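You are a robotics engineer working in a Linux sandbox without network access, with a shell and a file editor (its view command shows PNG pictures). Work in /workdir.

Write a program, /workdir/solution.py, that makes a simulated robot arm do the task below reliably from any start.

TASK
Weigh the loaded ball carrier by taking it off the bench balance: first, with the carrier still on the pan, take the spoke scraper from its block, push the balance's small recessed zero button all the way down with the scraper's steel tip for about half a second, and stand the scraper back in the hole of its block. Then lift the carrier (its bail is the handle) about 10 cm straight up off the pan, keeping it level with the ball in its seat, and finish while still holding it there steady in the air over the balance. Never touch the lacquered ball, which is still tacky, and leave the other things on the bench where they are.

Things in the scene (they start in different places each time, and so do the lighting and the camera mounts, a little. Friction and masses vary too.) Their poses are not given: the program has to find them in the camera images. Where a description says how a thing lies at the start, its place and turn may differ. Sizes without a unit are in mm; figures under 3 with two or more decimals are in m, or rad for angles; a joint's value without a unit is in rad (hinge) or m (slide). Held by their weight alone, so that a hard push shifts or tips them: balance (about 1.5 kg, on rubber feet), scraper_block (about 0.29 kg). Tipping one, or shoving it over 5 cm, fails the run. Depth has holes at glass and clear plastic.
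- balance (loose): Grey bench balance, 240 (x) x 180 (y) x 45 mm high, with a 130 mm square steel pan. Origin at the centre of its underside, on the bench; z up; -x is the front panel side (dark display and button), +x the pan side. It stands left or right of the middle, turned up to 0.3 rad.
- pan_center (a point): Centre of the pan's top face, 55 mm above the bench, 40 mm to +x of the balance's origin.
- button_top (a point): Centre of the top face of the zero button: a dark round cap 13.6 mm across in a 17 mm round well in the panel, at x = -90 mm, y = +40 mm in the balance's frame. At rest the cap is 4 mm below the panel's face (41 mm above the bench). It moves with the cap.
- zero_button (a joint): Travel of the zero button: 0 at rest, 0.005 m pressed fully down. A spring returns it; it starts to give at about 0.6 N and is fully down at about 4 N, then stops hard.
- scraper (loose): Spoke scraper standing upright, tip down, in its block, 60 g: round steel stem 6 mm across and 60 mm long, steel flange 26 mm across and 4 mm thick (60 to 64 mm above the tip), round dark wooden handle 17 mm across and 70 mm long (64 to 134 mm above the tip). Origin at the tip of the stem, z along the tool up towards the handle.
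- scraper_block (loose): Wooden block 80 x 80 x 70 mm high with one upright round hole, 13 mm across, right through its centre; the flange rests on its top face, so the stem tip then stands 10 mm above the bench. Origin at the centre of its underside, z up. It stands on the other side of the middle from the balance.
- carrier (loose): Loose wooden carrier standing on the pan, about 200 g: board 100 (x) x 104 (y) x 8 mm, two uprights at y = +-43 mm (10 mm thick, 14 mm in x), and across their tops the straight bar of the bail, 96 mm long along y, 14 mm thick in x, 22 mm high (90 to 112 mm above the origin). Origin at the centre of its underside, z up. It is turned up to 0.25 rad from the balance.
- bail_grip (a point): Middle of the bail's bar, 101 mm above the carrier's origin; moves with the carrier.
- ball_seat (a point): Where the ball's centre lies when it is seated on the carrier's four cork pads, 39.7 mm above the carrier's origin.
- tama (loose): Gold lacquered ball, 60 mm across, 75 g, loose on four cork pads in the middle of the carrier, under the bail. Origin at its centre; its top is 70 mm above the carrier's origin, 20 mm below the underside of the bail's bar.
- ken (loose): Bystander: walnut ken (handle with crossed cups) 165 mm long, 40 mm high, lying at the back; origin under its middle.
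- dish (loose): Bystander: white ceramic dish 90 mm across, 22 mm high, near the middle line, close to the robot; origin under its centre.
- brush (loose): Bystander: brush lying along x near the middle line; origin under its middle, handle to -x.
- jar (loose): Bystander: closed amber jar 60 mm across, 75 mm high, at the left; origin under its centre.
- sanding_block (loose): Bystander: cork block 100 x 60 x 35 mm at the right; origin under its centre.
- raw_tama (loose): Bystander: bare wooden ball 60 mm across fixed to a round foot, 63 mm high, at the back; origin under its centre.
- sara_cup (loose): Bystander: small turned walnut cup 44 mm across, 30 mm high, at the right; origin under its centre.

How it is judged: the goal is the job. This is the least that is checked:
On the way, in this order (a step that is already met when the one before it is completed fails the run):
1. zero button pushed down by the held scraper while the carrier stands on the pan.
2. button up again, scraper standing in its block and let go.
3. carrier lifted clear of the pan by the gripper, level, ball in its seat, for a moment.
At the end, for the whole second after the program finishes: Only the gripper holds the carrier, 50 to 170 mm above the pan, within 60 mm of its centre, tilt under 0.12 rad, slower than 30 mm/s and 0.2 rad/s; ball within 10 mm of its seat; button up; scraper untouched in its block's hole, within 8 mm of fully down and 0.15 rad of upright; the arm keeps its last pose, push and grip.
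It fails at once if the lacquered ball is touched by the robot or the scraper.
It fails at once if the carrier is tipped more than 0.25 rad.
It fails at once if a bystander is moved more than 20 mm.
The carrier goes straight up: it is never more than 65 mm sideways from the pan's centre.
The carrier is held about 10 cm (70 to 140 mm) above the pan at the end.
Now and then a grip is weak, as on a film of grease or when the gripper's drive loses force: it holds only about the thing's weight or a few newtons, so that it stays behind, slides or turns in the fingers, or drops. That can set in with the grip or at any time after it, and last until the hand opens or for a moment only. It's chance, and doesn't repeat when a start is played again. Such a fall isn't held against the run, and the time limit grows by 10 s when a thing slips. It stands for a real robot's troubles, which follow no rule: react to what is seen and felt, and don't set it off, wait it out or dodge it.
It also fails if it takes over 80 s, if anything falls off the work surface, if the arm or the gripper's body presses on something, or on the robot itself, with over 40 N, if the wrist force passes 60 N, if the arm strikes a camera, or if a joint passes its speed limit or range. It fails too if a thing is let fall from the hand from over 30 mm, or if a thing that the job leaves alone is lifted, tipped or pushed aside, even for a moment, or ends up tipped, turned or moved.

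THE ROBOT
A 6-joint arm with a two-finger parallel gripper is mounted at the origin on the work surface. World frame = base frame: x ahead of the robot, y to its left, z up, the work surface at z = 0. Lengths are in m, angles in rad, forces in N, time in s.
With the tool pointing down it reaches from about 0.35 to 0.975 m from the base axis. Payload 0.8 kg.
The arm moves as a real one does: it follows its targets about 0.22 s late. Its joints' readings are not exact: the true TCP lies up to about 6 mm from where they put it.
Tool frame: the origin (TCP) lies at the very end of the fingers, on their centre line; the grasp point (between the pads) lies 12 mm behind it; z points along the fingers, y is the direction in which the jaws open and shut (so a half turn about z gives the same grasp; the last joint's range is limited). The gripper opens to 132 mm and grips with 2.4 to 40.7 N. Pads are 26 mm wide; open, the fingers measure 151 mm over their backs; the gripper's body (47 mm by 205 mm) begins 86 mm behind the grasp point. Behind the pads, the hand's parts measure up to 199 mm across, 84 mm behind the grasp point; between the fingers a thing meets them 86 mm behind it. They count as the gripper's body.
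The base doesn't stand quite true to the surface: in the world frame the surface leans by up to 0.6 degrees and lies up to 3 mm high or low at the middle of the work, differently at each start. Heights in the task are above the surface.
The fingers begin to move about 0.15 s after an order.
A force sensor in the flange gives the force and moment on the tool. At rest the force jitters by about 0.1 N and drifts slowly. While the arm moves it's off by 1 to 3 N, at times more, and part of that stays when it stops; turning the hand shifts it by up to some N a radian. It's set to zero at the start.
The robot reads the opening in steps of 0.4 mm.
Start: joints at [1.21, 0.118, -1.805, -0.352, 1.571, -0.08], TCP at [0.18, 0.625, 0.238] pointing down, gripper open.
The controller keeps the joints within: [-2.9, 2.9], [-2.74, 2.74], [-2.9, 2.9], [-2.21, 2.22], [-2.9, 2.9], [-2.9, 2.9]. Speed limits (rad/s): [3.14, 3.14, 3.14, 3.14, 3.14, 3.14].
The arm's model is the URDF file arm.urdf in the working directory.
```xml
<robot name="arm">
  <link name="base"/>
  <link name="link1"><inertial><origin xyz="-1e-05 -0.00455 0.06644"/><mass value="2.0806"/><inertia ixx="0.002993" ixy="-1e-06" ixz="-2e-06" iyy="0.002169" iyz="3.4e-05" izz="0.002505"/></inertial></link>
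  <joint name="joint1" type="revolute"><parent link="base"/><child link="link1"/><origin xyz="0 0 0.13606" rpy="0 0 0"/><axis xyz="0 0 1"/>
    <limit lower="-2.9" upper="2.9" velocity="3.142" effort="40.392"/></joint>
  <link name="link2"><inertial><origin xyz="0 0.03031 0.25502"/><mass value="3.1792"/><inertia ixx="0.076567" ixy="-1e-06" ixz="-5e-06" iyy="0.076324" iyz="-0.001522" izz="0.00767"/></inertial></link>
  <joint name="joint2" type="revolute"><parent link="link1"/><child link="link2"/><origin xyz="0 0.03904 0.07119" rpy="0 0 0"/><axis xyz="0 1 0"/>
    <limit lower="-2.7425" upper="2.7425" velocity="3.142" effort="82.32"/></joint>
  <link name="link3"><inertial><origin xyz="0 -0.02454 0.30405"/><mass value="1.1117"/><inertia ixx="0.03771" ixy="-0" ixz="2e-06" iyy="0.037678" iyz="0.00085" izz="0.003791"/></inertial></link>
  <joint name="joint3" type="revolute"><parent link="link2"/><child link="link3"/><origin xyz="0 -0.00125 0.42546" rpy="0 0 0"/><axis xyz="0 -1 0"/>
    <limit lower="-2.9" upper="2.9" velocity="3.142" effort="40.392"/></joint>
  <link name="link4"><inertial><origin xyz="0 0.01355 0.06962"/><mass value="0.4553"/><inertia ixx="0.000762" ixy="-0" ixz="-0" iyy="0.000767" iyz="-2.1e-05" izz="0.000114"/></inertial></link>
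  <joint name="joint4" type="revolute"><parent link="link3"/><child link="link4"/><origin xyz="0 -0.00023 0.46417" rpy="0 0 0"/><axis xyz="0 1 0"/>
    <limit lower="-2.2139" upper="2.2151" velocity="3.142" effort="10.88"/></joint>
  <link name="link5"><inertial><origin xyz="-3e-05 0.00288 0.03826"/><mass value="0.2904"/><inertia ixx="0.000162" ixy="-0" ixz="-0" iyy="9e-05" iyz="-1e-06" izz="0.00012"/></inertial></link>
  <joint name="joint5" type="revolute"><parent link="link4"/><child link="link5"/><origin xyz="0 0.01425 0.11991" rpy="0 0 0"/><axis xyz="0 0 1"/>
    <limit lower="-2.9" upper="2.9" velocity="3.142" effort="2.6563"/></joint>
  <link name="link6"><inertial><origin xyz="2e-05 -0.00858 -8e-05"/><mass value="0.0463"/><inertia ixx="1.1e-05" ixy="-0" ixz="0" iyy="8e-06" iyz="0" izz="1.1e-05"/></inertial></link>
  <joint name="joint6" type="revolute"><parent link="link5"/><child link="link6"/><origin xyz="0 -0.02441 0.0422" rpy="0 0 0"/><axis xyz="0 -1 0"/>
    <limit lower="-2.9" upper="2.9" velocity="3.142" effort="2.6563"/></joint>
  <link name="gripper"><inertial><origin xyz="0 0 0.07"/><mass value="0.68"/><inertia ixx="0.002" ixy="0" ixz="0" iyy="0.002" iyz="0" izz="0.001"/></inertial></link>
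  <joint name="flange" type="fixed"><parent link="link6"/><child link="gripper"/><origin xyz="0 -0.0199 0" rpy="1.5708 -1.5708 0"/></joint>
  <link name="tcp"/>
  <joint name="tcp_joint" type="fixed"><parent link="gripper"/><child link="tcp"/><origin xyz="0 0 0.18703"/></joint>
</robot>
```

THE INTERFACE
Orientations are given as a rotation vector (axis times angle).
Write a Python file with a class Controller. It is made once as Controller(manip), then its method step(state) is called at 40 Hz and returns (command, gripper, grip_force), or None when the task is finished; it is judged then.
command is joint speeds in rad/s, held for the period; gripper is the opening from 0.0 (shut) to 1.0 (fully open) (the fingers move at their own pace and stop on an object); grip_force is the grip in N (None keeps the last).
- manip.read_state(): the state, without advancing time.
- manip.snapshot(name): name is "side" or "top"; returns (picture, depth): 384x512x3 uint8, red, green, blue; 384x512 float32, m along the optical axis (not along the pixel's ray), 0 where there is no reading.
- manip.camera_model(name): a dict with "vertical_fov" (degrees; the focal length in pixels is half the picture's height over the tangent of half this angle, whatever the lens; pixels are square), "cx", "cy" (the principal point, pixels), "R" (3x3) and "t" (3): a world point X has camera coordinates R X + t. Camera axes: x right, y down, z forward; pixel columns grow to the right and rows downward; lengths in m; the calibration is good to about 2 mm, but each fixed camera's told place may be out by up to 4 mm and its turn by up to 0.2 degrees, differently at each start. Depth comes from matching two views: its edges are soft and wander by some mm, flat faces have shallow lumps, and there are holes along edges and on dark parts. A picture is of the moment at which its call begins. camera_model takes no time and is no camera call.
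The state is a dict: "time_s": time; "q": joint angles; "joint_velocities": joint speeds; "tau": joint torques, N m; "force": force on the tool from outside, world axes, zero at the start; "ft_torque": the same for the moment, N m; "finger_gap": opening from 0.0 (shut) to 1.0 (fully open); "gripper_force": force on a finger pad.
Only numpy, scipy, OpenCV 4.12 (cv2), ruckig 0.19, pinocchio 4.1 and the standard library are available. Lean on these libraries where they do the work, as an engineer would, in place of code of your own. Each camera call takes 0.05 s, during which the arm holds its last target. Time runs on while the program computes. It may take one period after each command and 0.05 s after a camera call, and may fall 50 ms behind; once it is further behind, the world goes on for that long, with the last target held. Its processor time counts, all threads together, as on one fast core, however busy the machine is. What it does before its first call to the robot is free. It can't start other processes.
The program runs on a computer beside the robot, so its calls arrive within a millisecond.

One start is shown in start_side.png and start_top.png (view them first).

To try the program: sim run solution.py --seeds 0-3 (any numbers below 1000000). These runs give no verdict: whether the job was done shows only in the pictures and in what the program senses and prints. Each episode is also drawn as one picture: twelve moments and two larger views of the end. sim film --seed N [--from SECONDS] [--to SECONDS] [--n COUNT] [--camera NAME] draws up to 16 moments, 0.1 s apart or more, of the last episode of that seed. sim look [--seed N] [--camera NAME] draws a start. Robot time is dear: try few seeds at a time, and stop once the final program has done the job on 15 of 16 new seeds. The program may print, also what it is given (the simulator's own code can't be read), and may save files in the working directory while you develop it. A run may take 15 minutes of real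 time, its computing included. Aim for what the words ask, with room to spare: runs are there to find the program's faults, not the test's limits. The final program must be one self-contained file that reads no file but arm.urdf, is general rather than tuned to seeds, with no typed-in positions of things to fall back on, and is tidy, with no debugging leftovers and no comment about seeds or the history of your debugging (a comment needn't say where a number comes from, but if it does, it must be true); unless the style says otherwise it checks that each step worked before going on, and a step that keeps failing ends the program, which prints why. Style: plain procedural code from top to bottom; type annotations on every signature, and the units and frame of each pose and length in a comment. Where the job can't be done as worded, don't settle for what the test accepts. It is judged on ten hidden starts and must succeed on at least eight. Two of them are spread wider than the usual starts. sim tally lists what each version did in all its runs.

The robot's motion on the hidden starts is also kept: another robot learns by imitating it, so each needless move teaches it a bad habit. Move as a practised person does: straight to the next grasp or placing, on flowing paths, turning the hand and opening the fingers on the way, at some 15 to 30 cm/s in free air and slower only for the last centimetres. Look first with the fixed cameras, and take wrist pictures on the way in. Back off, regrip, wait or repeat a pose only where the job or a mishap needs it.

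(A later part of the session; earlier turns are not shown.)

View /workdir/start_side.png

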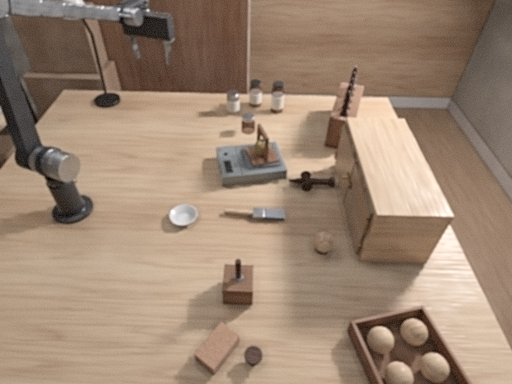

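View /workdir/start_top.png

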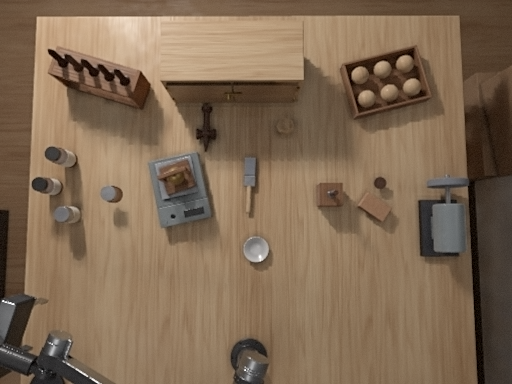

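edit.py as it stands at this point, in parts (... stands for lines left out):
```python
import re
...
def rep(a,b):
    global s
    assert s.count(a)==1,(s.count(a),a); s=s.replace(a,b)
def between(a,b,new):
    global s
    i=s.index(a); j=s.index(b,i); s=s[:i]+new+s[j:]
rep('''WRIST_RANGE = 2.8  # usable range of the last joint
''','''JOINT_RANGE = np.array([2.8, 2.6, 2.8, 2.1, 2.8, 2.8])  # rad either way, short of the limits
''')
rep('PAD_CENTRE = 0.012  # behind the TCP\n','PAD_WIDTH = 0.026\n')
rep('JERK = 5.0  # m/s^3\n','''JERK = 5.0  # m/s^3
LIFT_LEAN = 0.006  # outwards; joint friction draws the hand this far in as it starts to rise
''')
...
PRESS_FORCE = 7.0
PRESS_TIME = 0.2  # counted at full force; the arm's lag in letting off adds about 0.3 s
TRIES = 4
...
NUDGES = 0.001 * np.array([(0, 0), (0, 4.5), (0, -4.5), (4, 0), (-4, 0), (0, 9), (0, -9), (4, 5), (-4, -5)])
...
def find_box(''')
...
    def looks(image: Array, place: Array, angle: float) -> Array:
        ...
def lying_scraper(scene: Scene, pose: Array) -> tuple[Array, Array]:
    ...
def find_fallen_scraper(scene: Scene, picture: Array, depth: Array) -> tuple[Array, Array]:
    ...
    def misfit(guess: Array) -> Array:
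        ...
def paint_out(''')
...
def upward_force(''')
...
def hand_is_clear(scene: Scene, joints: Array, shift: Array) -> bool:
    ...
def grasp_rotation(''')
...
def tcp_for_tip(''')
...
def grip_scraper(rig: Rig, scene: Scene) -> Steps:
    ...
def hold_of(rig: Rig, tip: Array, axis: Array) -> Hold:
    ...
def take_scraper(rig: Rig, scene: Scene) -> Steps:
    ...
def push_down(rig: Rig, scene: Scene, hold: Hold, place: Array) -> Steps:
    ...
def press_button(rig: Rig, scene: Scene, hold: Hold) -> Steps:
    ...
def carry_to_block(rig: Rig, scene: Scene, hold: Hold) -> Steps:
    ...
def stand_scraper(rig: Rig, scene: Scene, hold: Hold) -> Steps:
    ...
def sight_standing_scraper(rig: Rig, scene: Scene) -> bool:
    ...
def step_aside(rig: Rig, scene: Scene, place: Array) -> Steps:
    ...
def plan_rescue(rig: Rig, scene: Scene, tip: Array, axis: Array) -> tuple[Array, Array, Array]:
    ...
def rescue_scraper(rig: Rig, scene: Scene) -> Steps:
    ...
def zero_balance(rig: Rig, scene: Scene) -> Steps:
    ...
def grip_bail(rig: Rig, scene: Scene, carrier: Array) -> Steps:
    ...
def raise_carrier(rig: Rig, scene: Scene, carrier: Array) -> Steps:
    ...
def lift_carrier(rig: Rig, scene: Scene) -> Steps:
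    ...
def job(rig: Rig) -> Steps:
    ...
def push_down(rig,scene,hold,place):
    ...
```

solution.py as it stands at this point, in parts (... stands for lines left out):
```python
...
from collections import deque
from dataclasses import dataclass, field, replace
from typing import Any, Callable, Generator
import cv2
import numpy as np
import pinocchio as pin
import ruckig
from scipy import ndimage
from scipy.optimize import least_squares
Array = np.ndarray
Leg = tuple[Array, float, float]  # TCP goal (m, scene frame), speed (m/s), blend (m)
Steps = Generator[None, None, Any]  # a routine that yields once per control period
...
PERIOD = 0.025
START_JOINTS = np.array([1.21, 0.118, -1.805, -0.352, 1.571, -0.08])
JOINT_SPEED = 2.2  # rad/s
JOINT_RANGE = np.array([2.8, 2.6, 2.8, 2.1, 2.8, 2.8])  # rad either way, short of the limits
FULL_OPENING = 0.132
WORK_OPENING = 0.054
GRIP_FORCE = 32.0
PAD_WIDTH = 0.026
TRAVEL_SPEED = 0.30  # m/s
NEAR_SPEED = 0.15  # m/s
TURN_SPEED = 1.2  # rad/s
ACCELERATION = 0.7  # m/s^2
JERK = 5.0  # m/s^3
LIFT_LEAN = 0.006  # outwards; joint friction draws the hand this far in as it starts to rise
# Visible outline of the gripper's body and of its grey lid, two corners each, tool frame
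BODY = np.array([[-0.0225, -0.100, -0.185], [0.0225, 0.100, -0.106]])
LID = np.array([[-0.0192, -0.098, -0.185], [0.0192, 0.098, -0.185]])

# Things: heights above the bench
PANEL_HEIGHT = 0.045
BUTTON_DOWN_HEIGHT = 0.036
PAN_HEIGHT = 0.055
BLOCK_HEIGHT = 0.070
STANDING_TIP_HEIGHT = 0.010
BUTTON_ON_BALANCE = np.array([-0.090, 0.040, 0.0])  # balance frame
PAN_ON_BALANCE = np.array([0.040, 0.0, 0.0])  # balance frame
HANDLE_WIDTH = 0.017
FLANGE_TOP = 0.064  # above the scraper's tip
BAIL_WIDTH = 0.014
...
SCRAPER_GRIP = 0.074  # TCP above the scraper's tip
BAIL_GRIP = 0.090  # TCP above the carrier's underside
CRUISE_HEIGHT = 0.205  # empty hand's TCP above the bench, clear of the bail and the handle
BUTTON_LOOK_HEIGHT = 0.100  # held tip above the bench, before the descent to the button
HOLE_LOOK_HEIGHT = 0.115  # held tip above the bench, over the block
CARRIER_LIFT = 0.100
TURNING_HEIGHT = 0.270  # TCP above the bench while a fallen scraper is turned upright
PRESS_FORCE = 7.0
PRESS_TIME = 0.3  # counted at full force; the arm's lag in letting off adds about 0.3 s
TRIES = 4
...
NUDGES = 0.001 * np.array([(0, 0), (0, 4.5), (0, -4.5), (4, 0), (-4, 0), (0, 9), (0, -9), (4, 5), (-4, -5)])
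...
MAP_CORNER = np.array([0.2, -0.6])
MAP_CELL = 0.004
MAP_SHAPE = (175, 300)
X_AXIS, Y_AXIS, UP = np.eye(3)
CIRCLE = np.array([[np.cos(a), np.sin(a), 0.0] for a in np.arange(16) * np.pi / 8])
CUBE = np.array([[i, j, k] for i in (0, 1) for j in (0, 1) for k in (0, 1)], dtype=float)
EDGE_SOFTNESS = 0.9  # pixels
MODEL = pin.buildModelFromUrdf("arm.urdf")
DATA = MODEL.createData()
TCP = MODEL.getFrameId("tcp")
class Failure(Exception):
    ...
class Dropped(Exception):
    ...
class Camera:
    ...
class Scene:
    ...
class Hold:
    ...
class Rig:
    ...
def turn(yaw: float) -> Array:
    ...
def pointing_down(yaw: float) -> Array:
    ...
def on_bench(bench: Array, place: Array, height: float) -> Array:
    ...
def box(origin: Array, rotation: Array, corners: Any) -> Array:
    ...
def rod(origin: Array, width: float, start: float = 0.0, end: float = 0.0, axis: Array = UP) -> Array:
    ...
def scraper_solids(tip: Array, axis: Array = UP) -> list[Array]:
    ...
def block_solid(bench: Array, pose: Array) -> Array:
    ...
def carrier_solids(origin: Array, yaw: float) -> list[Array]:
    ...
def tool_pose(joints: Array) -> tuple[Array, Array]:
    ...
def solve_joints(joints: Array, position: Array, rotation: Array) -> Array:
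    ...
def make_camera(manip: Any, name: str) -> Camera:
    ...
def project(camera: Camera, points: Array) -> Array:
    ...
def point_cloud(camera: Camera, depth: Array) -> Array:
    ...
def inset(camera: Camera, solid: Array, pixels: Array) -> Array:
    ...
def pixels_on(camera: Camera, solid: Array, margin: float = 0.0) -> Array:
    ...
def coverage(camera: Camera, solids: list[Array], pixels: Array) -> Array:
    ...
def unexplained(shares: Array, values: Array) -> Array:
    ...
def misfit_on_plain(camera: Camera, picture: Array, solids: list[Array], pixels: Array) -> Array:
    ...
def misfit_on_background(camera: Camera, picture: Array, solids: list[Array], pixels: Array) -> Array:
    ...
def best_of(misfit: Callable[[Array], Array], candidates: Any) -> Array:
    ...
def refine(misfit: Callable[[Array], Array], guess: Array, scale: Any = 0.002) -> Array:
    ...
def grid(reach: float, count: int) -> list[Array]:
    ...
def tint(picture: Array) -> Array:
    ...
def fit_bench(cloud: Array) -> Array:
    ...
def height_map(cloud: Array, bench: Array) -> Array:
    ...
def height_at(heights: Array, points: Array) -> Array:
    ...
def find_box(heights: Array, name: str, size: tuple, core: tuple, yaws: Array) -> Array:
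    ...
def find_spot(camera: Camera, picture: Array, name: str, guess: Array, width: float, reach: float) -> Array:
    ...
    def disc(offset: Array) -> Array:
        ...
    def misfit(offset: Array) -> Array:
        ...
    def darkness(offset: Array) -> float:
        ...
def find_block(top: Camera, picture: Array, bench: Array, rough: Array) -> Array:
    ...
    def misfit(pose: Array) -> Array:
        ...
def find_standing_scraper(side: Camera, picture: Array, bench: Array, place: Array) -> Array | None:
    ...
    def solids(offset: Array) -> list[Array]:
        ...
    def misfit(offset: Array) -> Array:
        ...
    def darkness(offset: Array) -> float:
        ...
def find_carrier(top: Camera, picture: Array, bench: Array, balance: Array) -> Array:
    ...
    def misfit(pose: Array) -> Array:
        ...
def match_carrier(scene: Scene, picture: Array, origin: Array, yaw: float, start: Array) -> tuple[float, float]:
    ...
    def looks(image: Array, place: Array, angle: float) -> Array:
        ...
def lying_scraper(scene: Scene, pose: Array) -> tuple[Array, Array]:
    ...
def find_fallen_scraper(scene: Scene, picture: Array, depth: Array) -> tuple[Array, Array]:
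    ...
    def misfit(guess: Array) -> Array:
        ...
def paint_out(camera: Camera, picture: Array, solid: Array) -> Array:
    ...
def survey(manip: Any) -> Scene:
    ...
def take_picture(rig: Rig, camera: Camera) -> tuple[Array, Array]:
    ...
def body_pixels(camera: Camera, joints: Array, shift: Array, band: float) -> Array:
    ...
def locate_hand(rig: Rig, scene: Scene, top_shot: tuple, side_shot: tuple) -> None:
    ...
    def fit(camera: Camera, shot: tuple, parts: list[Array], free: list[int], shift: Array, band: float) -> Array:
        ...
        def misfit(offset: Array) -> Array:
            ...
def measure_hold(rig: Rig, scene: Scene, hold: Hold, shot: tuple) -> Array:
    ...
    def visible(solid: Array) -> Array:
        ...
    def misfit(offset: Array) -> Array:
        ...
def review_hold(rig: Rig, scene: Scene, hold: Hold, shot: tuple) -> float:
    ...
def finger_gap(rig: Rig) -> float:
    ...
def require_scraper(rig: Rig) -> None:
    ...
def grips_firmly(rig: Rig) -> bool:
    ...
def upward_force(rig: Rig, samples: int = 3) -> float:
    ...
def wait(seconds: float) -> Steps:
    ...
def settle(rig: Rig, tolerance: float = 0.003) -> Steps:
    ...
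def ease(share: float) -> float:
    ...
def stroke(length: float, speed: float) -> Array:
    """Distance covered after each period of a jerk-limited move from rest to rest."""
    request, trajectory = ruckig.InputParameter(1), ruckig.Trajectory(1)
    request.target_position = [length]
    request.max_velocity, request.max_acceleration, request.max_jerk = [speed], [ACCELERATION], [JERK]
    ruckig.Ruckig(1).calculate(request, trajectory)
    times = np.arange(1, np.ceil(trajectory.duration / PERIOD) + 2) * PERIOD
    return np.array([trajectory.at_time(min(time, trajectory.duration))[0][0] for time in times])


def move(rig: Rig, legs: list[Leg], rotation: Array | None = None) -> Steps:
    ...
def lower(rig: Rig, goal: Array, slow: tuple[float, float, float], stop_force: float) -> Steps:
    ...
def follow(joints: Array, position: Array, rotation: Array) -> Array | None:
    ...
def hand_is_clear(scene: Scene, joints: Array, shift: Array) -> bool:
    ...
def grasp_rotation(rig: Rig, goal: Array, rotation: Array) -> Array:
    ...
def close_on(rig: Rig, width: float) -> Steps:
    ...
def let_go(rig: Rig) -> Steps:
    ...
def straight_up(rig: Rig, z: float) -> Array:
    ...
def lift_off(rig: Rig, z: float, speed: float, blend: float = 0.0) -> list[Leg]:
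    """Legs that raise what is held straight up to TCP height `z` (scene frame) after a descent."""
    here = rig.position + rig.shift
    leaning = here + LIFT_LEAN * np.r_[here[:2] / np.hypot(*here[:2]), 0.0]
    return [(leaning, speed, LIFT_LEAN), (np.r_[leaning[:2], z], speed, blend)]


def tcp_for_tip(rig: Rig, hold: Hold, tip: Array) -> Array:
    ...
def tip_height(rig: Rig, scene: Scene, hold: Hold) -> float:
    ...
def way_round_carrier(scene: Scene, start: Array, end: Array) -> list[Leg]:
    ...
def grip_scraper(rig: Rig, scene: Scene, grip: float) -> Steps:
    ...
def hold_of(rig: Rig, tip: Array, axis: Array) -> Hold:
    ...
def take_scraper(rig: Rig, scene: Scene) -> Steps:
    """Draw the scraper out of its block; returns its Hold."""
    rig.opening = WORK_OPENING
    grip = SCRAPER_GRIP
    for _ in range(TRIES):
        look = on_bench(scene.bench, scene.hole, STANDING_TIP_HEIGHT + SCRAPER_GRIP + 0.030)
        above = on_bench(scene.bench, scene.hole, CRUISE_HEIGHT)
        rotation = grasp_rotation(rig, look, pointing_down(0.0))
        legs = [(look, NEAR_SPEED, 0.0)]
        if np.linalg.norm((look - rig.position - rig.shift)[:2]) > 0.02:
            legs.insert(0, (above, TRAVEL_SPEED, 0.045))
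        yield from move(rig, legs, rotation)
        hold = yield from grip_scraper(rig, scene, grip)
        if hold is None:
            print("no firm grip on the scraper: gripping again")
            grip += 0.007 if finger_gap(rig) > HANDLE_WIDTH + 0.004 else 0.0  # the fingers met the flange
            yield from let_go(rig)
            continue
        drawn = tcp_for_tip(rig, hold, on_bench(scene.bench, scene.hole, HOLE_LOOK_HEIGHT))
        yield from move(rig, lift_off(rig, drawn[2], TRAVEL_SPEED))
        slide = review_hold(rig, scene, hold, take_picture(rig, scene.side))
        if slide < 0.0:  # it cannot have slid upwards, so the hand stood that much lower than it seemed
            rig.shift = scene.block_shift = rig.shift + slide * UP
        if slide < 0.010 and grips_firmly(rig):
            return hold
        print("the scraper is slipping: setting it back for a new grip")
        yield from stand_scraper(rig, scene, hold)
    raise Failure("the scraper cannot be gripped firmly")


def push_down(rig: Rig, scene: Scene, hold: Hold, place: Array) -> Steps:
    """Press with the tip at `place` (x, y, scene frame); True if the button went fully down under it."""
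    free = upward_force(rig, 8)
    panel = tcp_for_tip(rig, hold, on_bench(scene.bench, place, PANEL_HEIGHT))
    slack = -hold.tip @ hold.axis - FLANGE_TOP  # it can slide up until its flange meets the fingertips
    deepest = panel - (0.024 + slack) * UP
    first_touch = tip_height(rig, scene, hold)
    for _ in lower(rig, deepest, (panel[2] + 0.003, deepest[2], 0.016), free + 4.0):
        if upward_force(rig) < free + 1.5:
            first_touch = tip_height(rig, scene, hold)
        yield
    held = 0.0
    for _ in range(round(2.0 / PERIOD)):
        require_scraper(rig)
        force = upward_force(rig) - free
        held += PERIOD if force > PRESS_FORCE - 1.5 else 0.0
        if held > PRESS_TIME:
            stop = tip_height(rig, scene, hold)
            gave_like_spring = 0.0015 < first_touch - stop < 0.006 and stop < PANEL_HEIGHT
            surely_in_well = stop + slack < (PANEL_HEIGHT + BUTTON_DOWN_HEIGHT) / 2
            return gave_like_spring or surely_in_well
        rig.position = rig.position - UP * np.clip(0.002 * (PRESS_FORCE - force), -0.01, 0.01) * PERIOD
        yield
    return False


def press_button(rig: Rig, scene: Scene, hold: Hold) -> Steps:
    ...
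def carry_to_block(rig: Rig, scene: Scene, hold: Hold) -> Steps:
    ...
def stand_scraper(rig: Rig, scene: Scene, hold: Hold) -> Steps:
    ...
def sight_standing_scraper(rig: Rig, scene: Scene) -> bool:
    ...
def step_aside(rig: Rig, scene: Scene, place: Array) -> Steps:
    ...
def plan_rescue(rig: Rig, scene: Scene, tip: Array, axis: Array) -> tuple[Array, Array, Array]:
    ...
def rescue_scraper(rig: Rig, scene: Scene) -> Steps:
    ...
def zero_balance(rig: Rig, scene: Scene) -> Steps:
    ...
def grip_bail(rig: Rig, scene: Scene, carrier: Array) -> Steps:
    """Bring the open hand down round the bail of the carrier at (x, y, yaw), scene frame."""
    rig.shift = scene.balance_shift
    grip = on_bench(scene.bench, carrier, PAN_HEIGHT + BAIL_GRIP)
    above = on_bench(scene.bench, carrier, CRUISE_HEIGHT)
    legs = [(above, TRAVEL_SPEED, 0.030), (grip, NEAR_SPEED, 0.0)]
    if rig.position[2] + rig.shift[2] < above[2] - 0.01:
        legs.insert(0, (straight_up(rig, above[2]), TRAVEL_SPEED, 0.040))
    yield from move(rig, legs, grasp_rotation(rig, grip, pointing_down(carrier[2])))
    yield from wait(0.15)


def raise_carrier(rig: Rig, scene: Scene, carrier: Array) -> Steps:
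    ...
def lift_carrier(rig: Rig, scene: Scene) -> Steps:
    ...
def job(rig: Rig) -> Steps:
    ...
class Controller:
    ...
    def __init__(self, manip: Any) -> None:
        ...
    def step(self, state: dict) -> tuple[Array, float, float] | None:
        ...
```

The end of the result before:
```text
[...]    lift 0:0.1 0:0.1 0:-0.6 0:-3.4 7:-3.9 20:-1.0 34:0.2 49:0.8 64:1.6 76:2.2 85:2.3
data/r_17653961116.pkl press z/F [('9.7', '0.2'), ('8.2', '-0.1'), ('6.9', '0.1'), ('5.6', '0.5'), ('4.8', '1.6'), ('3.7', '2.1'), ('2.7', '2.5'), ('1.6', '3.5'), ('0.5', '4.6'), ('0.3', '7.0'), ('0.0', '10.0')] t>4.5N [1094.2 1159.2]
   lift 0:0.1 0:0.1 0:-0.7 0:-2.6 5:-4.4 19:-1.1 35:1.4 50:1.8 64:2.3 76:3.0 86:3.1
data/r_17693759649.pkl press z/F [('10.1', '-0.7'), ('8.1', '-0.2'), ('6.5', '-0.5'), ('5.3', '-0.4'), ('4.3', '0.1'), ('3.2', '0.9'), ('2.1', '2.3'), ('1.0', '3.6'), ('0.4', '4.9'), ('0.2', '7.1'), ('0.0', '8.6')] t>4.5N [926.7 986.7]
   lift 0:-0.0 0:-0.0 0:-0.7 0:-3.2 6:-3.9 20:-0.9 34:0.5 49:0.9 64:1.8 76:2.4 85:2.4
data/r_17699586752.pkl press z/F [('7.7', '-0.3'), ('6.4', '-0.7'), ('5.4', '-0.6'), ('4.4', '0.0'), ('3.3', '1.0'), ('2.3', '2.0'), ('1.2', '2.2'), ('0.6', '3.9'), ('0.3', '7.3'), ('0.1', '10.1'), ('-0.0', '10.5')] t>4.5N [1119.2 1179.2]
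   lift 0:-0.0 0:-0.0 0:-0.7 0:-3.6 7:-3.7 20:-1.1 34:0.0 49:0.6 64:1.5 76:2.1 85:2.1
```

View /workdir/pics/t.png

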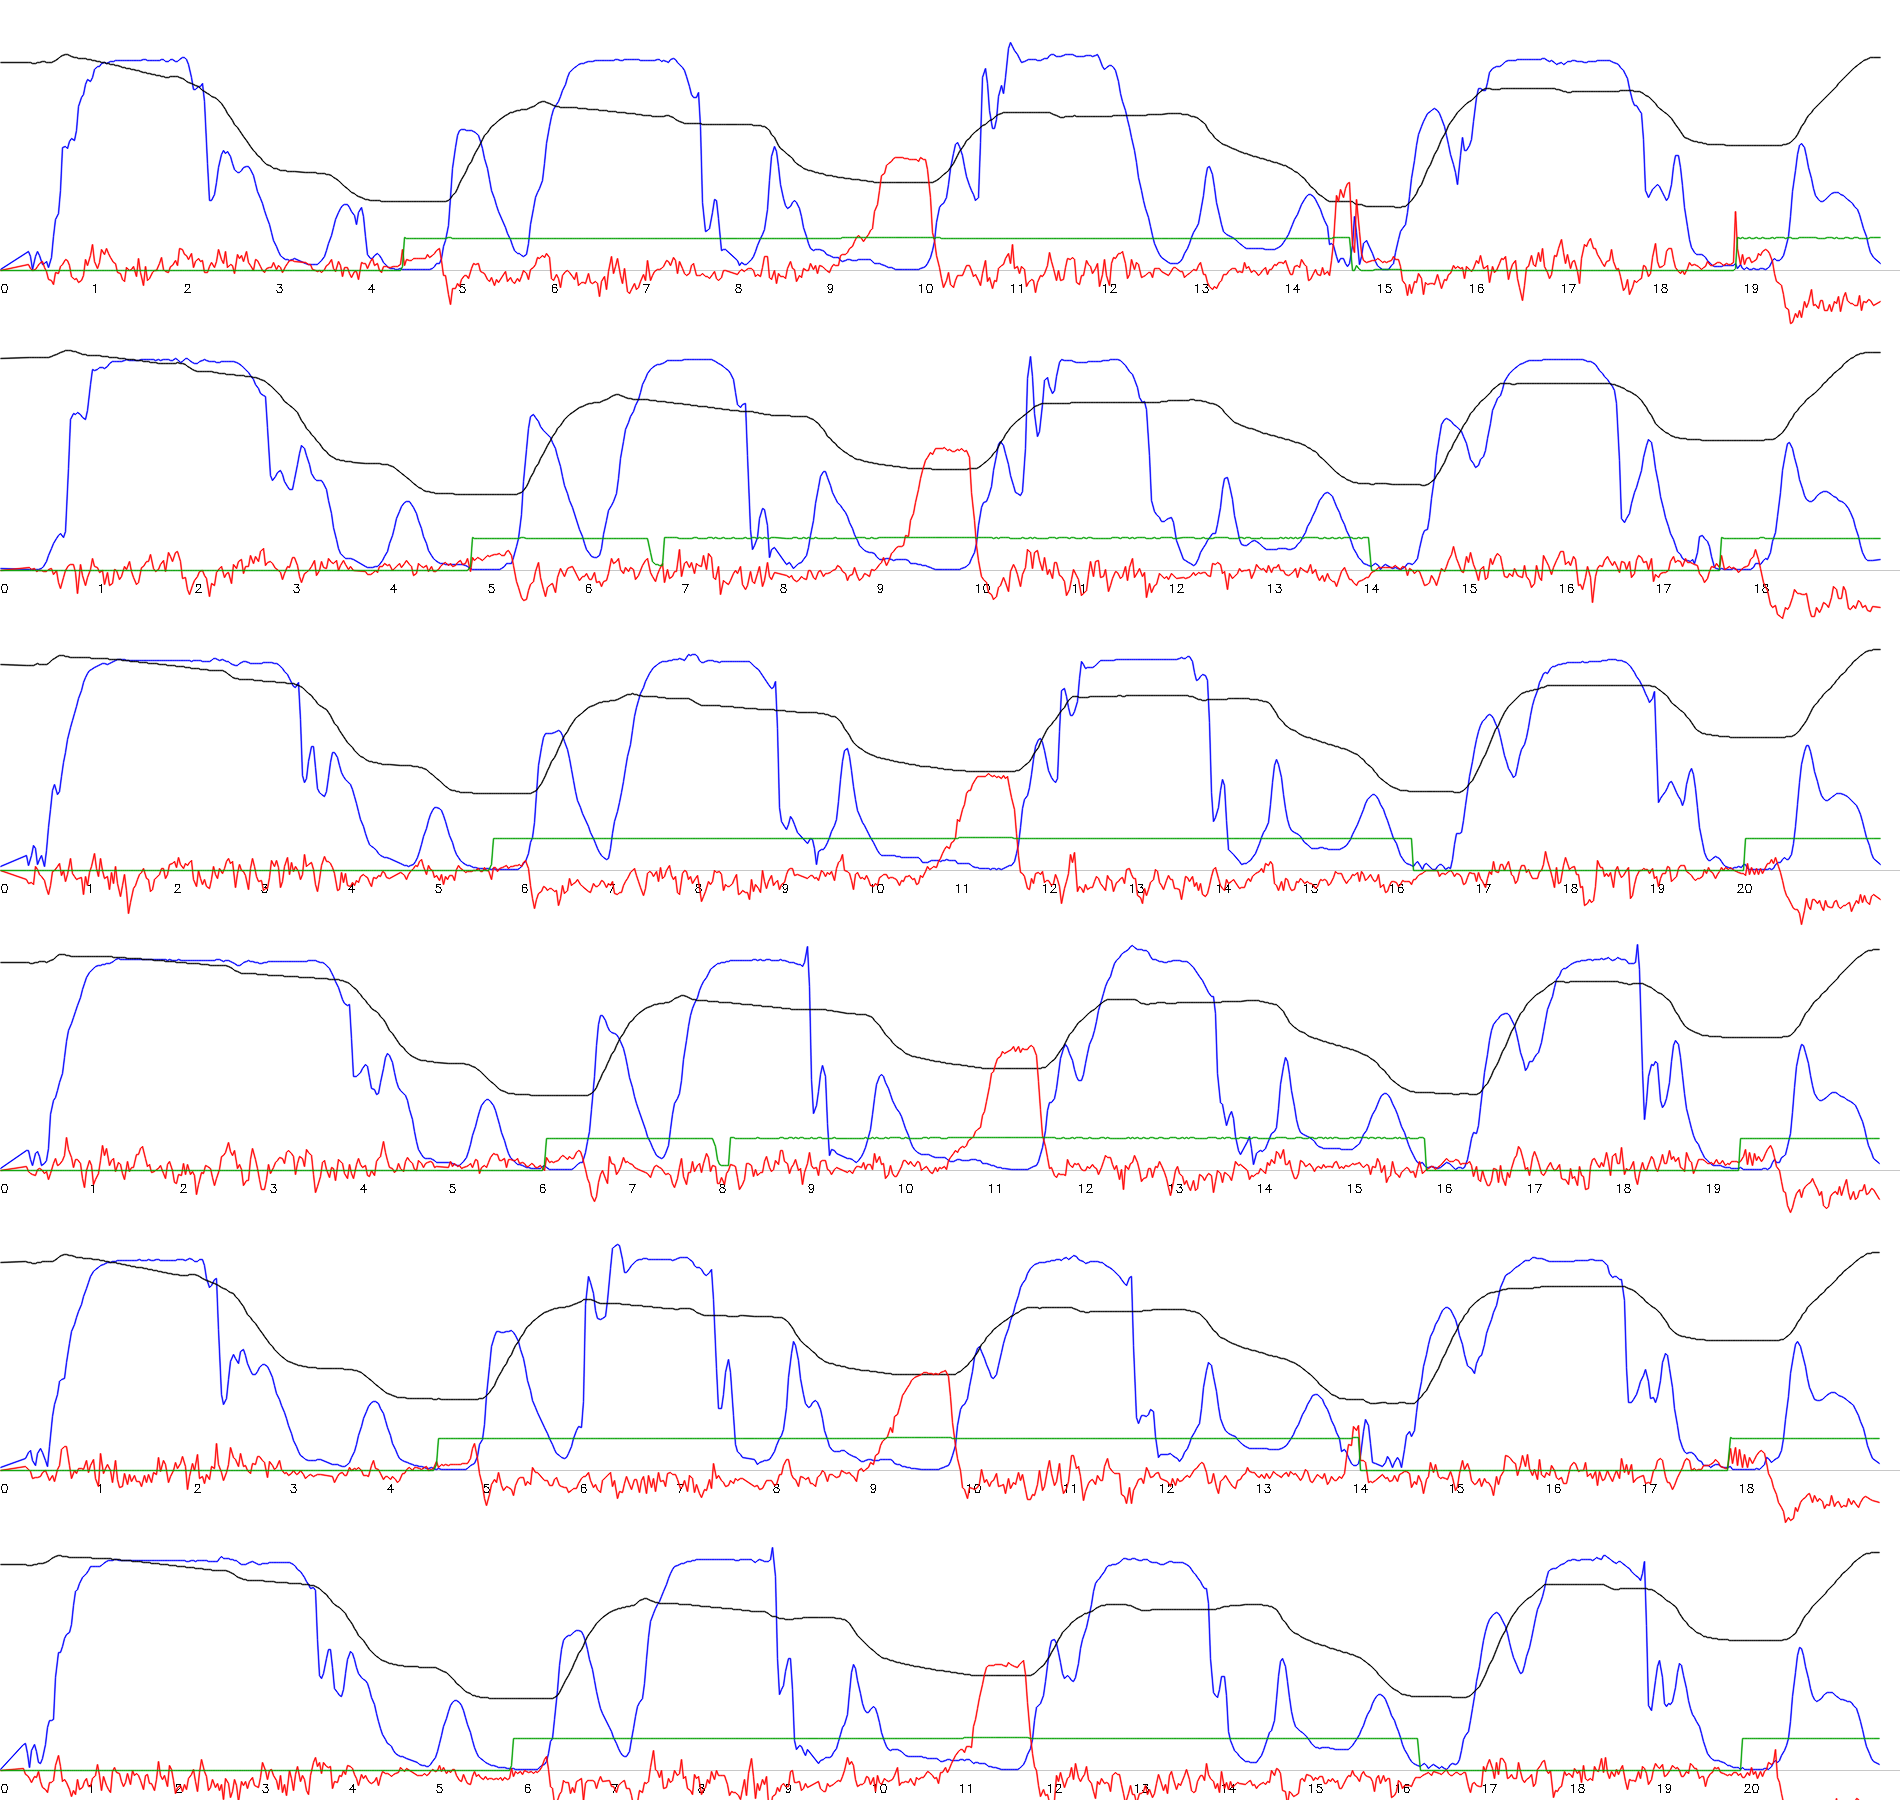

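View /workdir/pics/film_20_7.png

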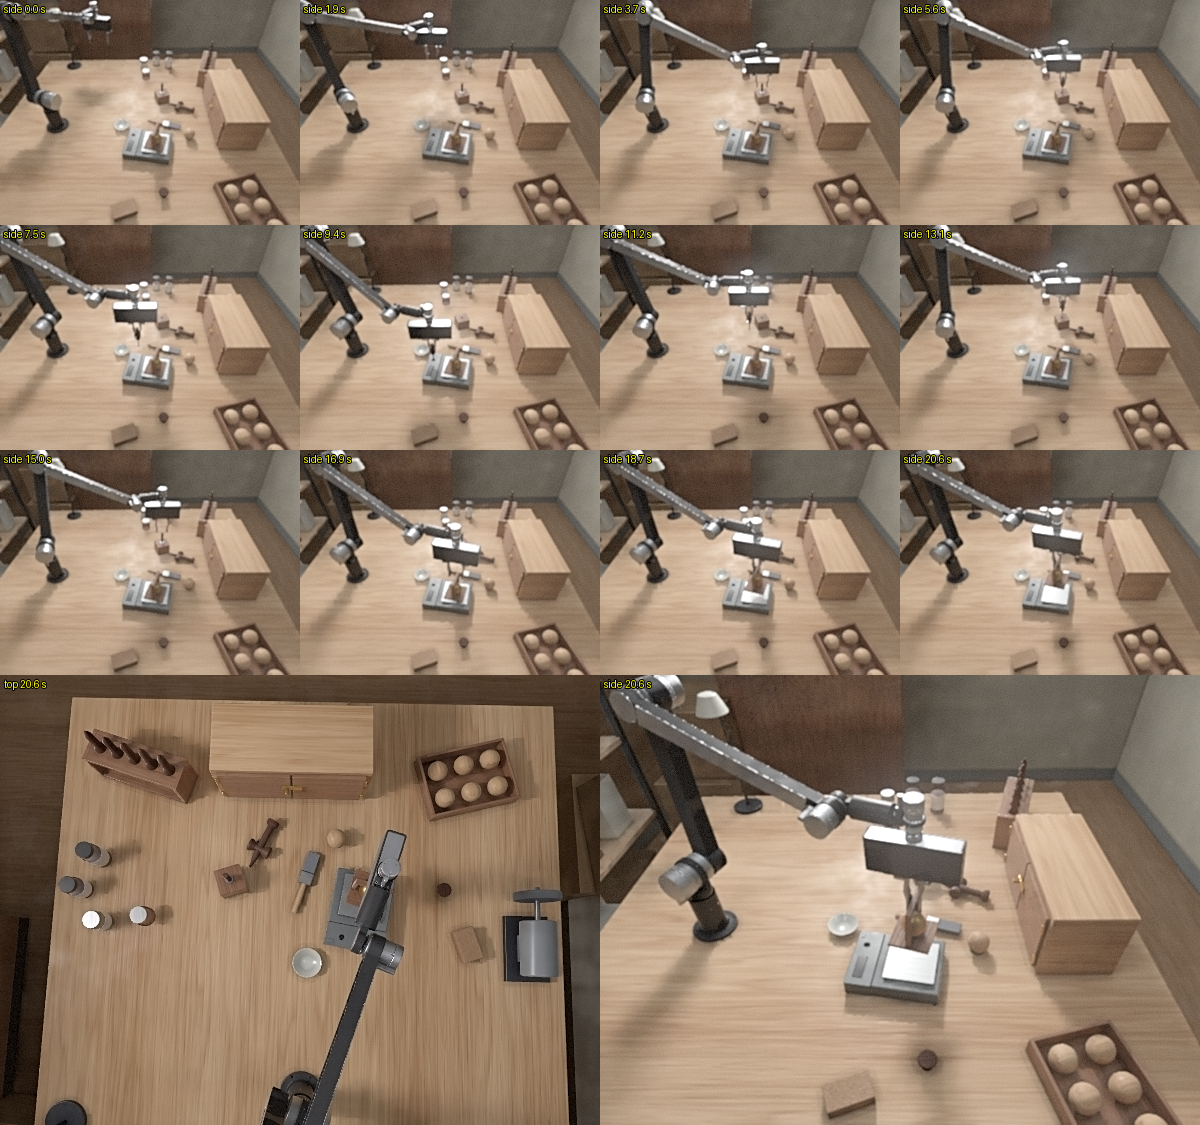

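```bash
cd /workdir; cat > edit3.py <<'E'
exec(open('edit.py').read().split("rep('''WRIST")[0])
rep('JERK = 5.0','SWING_ACCELERATION = 0.42  # m/s^2, for long moves, in which the base joint\'s play would jolt the hand\nJERK = 5.0')
rep('''    request.max_velocity, request.max_acceleration, request.max_jerk = [speed], [ACCELERATION], [JERK]
''','''    request.max_velocity, request.max_jerk = [speed], [JERK]
    request.max_acceleration = [SWING_ACCELERATION if length > 0.14 else ACCELERATION]
''')
rep('LIFT_LEAN = 0.006','LIFT_LEAN = 0.005')
rep('(leaning, speed, LIFT_LEAN)','(leaning, speed, 0.9 * LIFT_LEAN)')
rep('< free + 1.5:','< free + 1.8:')
rep('0.0015 < first_touch - stop < 0.006','0.0014 < first_touch - stop < 0.0065')
rep('TRAVEL_SPEED, 0.045))','TRAVEL_SPEED, 0.035))')
rep('(above, TRAVEL_SPEED, 0.030), (grip','(above, TRAVEL_SPEED, 0.022), (grip')
open('solution.py','w').write(s)
E
python3 edit3.py
cat > mA.py <<'E'
ST={}
def MEDDLE(c,st,r):   # drop the scraper half way to the button
    t=st['time_s']
    if st['gripper_force']>20: ST.setdefault('g',t)
    if 'g' in ST and 2.25<t-ST['g']<2.65: return r[0],.2,r[2]
    return r
E
cat > mB.py <<'E'
ST={}
_S=_C.step
def _step(s,st):      # scraper stays behind, later the carrier stays behind (unfelt by the pads)
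    t=st['time_s']; w=round(st['finger_gap']*132)
    if st['gripper_force']>20 and w in(16,17): ST.setdefault('g',t)
    if st['gripper_force']>20 and w in(13,14): ST.setdefault('c',t)
    if 'c' in ST and 0<t-ST['c']<1.0: st=dict(st,gripper_force=32.)
    r=_S(s,st)
    if r and 'g' in ST and .1<t-ST['g']<1.0: return r[0],.15,r[2]
    if r and 'c' in ST and .1<t-ST['c']<.8: return r[0],.13,r[2]
    return r
_C.step=_step
E
cat > mC.py <<'E'
ST={}
_pb=press_button
def press_button(rig,scene,hold):   # aim 10 mm off the button, then 5.5 mm off the hole
    scene.button=scene.button+(0,.010); yield from _pb(rig,scene,hold); scene.hole[1]+=.0055
def MEDDLE(c,st,r):   # drive loses force during the carrier's lift, until the hand opens
    t=st['time_s']
    if st['gripper_force']>20 and round(st['finger_gap']*132) in(13,14): ST.setdefault('c',t)
    if 'c' in ST and r[1]>0: ST['done']=1
    if 'c' in ST and 'done' not in ST and t-ST['c']>.8: return r[0],r[1],2.4
    return r
E
mv data/r_* old/; for x in A B C; do cat solution.py devtail.py m$x.py > dev$x.py; done
F="grep -v -e 'button', -e locate_hand"
(sim run devA.py --seeds 10-11; sim run devB.py --seeds 12; sim run devC.py --seeds 13) | grep -v -e "'button'" -e locate_hand
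```

```text
seed 10: ran (1.53 s, 0.13 s of it while the program computed)
  peaks (forces smoothed over 0.04 s; joint_speed as a share of its limit): {'wrist_N': 1.16, 'joint_speed': 0.01}
  printed:
      0.0 find_standing_scraper None (12 ms)
    giving up: the scraper is not to be seen standing in its block
    weak at []
    data/r_17842808815.pkl
seed 11: ran (50.73 s, 0.31 s of it while the program computed)
  peaks (forces smoothed over 0.04 s; joint_speed as a share of its limit): {'wrist_N': 10.95, 'joint_speed': 0.35}
  printed:
      0.0 find_standing_scraper [-0.5  0. ] (12 ms)
      0.0 survey ('bal', array([ 408.,  308., -240.]), 'car', array([ 447.8,  293.4, -196.7]), 'hole', array([ 465.7, -288.7])) (373 ms)
      7.3 measure_hold (array([-0. ,  1.9]), array([ 0.1, -0. , 74.4])) (16 ms)
     10.5 find_spot ('top', "block's hole", array([0.6, 2.2])) (11 ms)
    the scraper is out of the fingers: looking for it
     12.2 find_standing_scraper None (19 ms)
     12.2 find_fallen_scraper (array([459.5,  -0.5,   2. ]), array([43.1, 90. , -6.6])) (172 ms)
     12.2 find_fallen_scraper (array([459.4,  -0.5,   2. ]), array([43.2, 90. , -6.6])) (193 ms)
     12.2 plan_rescue (array([496.1,  75.9,  -6.9]), array([-21.3, -44.5, -87. ]), array([ -0. , -90. , -43.5])) (64 ms)
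     23.0 measure_hold (array([ 0.4, 15.1]), array([-78.1,  -0. ,  34.5])) (20 ms)
     23.0 find_spot ('side', "block's hole", array([ 2.6, -6.5])) (16 ms)
     25.1 find_standing_scraper None (11 ms)
    the scraper is out of the fingers: looking for it
     25.2 find_standing_scraper None (10 ms)
     27.6 find_standing_scraper [-0.8  0. ] (13 ms)
     32.4 measure_hold (array([1.1, 1.3]), array([-0.3,  0. , 74.4])) (20 ms)
     35.6 find_spot ('top', "block's hole", array([0.1, 0.8])) (15 ms)
     35.6 measure_hold (array([ 3., -5.]), array([-1.1, -0. , 74.4])) (20 ms)
     37.6 push True tip 36.9
     41.3 measure_hold (array([0.3, 4.8]), array([-1.1, -0. , 69.4])) (15 ms)
     41.3 find_spot ('side', "block's hole", array([ 0.5, -7. ])) (11 ms)
     43.5 find_standing_scraper [0.2 0. ] (12 ms)
     49.4 match_carrier (0.8552750827760832, 0.002) (11 ms)
    balance zeroed, carrier held above the pan
    weak at [ 6.2  9.1 31.3 47.7]
    data/r_17940198147.pkl
seed 11 drawn, picture: /workdir/pics/film_22_11.png
2 run
seed 12: ran (34.15 s, 0.15 s of it while the program computed)
  peaks (forces smoothed over 0.04 s; joint_speed as a share of its limit): {'wrist_N': 11.37, 'joint_speed': 0.21}
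  printed:
      0.0 find_standing_scraper [-1.1  0. ] (11 ms)
      0.0 survey ('bal', array([ 580., -224., -180.]), 'car', array([ 623.6, -237. , -386.4]), 'hole', array([591.1, 374.7])) (399 ms)
      5.6 measure_hold (array([-3.2, 35.1]), array([-0.2, -0. , 74.5])) (33 ms)
    the scraper is slipping: setting it back for a new grip
    the scraper is out of the fingers: looking for it
      6.3 find_standing_scraper [-0.5  0. ] (10 ms)
      9.7 measure_hold (array([-0.2, -8. ]), array([-0. , -0. , 74.5])) (15 ms)
     12.6 find_spot ('top', "block's hole", array([3.7, 1.4])) (23 ms)
     12.6 measure_hold (array([-0.2,  6.3]), array([ 1.3,  0. , 66.5])) (27 ms)
     14.4 push True tip 41.4
     17.6 measure_hold (array([-0.8, -7.8]), array([ 1.3,  0. , 72.8])) (16 ms)
     17.6 find_spot ('side', "block's hole", array([ 2. , -0.3])) (13 ms)
     19.9 find_standing_scraper [1.1 0. ] (10 ms)
    no firm grip on the bail: gripping again
     32.8 match_carrier (0.8721323166618787, -0.002) (8 ms)
    balance zeroed, carrier held above the pan
    weak at [ 4.5  5.7  8.6 11.3 11.3 11.4 24.3 25.1 25.1 25.1 25.2 25.2 25.2 25.2 25.3 25.3 31.2]
    data/r_18019757743.pkl
seed 12 drawn, picture: /workdir/pics/film_23_12.png
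1 run
seed 13: ran (38.79 s, 0.22 s of it while the program computed)
  peaks (forces smoothed over 0.04 s; joint_speed as a share of its limit): {'wrist_N': 13.55, 'joint_speed': 0.23}
  printed:
      0.0 find_standing_scraper [-0.6  0. ] (12 ms)
      0.0 survey ('bal', array([ 572., -128., -120.]), 'car', array([ 614.2, -136. , -360.9]), 'hole', array([503.2, 190.6])) (390 ms)
      6.0 measure_hold (array([-0.8, 13.9]), array([-0.2, -0. , 74.5])) (16 ms)
    the scraper is slipping: setting it back for a new grip
      6.3 measure_hold (array([-0.8, -1.5]), array([-0.2, -0. , 88.4])) (19 ms)
      6.3 find_spot ('side', "block's hole", array([ 1.5, -2.2])) (14 ms)
      8.4 find_standing_scraper [-0.  0.] (11 ms)
     11.5 measure_hold (array([-0.9, -0.9]), array([-0.2, -0. , 74.6])) (24 ms)
     13.3 find_spot ('top', "block's hole", array([-1.2, -0.1])) (19 ms)
     13.3 measure_hold (array([-0.5, -2.2]), array([-0.3, -0. , 74.6])) (19 ms)
     15.0 push False tip 43.9
    the button did not go down: aiming again
     16.0 measure_hold (array([-0.6,  2. ]), array([-0.3, -0. , 74.6])) (24 ms)
     17.4 push False tip 45.3
    the button did not go down: aiming again
     18.4 measure_hold (array([-0.6,  0.4]), array([-0.3, -0. , 74.6])) (18 ms)
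     20.2 push True tip 35.1
     22.5 measure_hold (array([ 0.3, -0.9]), array([-0.3, -0. , 74.6])) (21 ms)
     22.5 find_spot ('side', "block's hole", array([-0.2, -7.8])) (15 ms)
    the stem missed the hole: aiming again
     24.9 measure_hold (array([-0.6, -2.7]), array([-0.3, -0. , 74.6])) (17 ms)
     24.9 find_spot ('side', "block's hole", array([-0.3, -8. ])) (10 ms)
    the stem missed the hole: aiming again
     27.2 measure_hold (array([-0.9, -2.5]), array([-0.3, -0. , 74.6])) (29 ms)
     27.2 find_spot ('side', "block's hole", array([-0.3, -8. ])) (23 ms)
     29.3 find_standing_scraper [-1.3  0. ] (10 ms)
    no firm grip on the bail: gripping again
     37.4 match_carrier (0.9298742808088803, -0.004) (11 ms)
    balance zeroed, carrier held above the pan
    weak at [ 4.9  5.1  5.2  5.2  5.2  5.2  5.3  5.3  5.3  5.3  5.4  5.4  5.4  5.4  5.5  5.5  5.5  5.5  5.6 10.4 32.8 33.6 33.7 33.7 33.7 33.7 33.8 33.8 33.8 33.8 33.9 33.9 33.9 33.9 34.  34.  34.  34.  34.1
     34.1 34.1 34.1 34.2 34.2 34.2 34.2 34.3 34.3 34.3 34.3 34.4 34.4 34.4 34.4 34.5 34.5 34.5 34.5 34.6 34.6 34.6 34.6 34.7 34.7 34.7 34.7 34.8 34.8 34.8 34.8 34.9 34.9 34.9 34.9 35.  35.  35.  35.8]
    data/r_18113327397.pkl
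seed 13 drawn, picture: /workdir/pics/film_24_13.png
1 run
```

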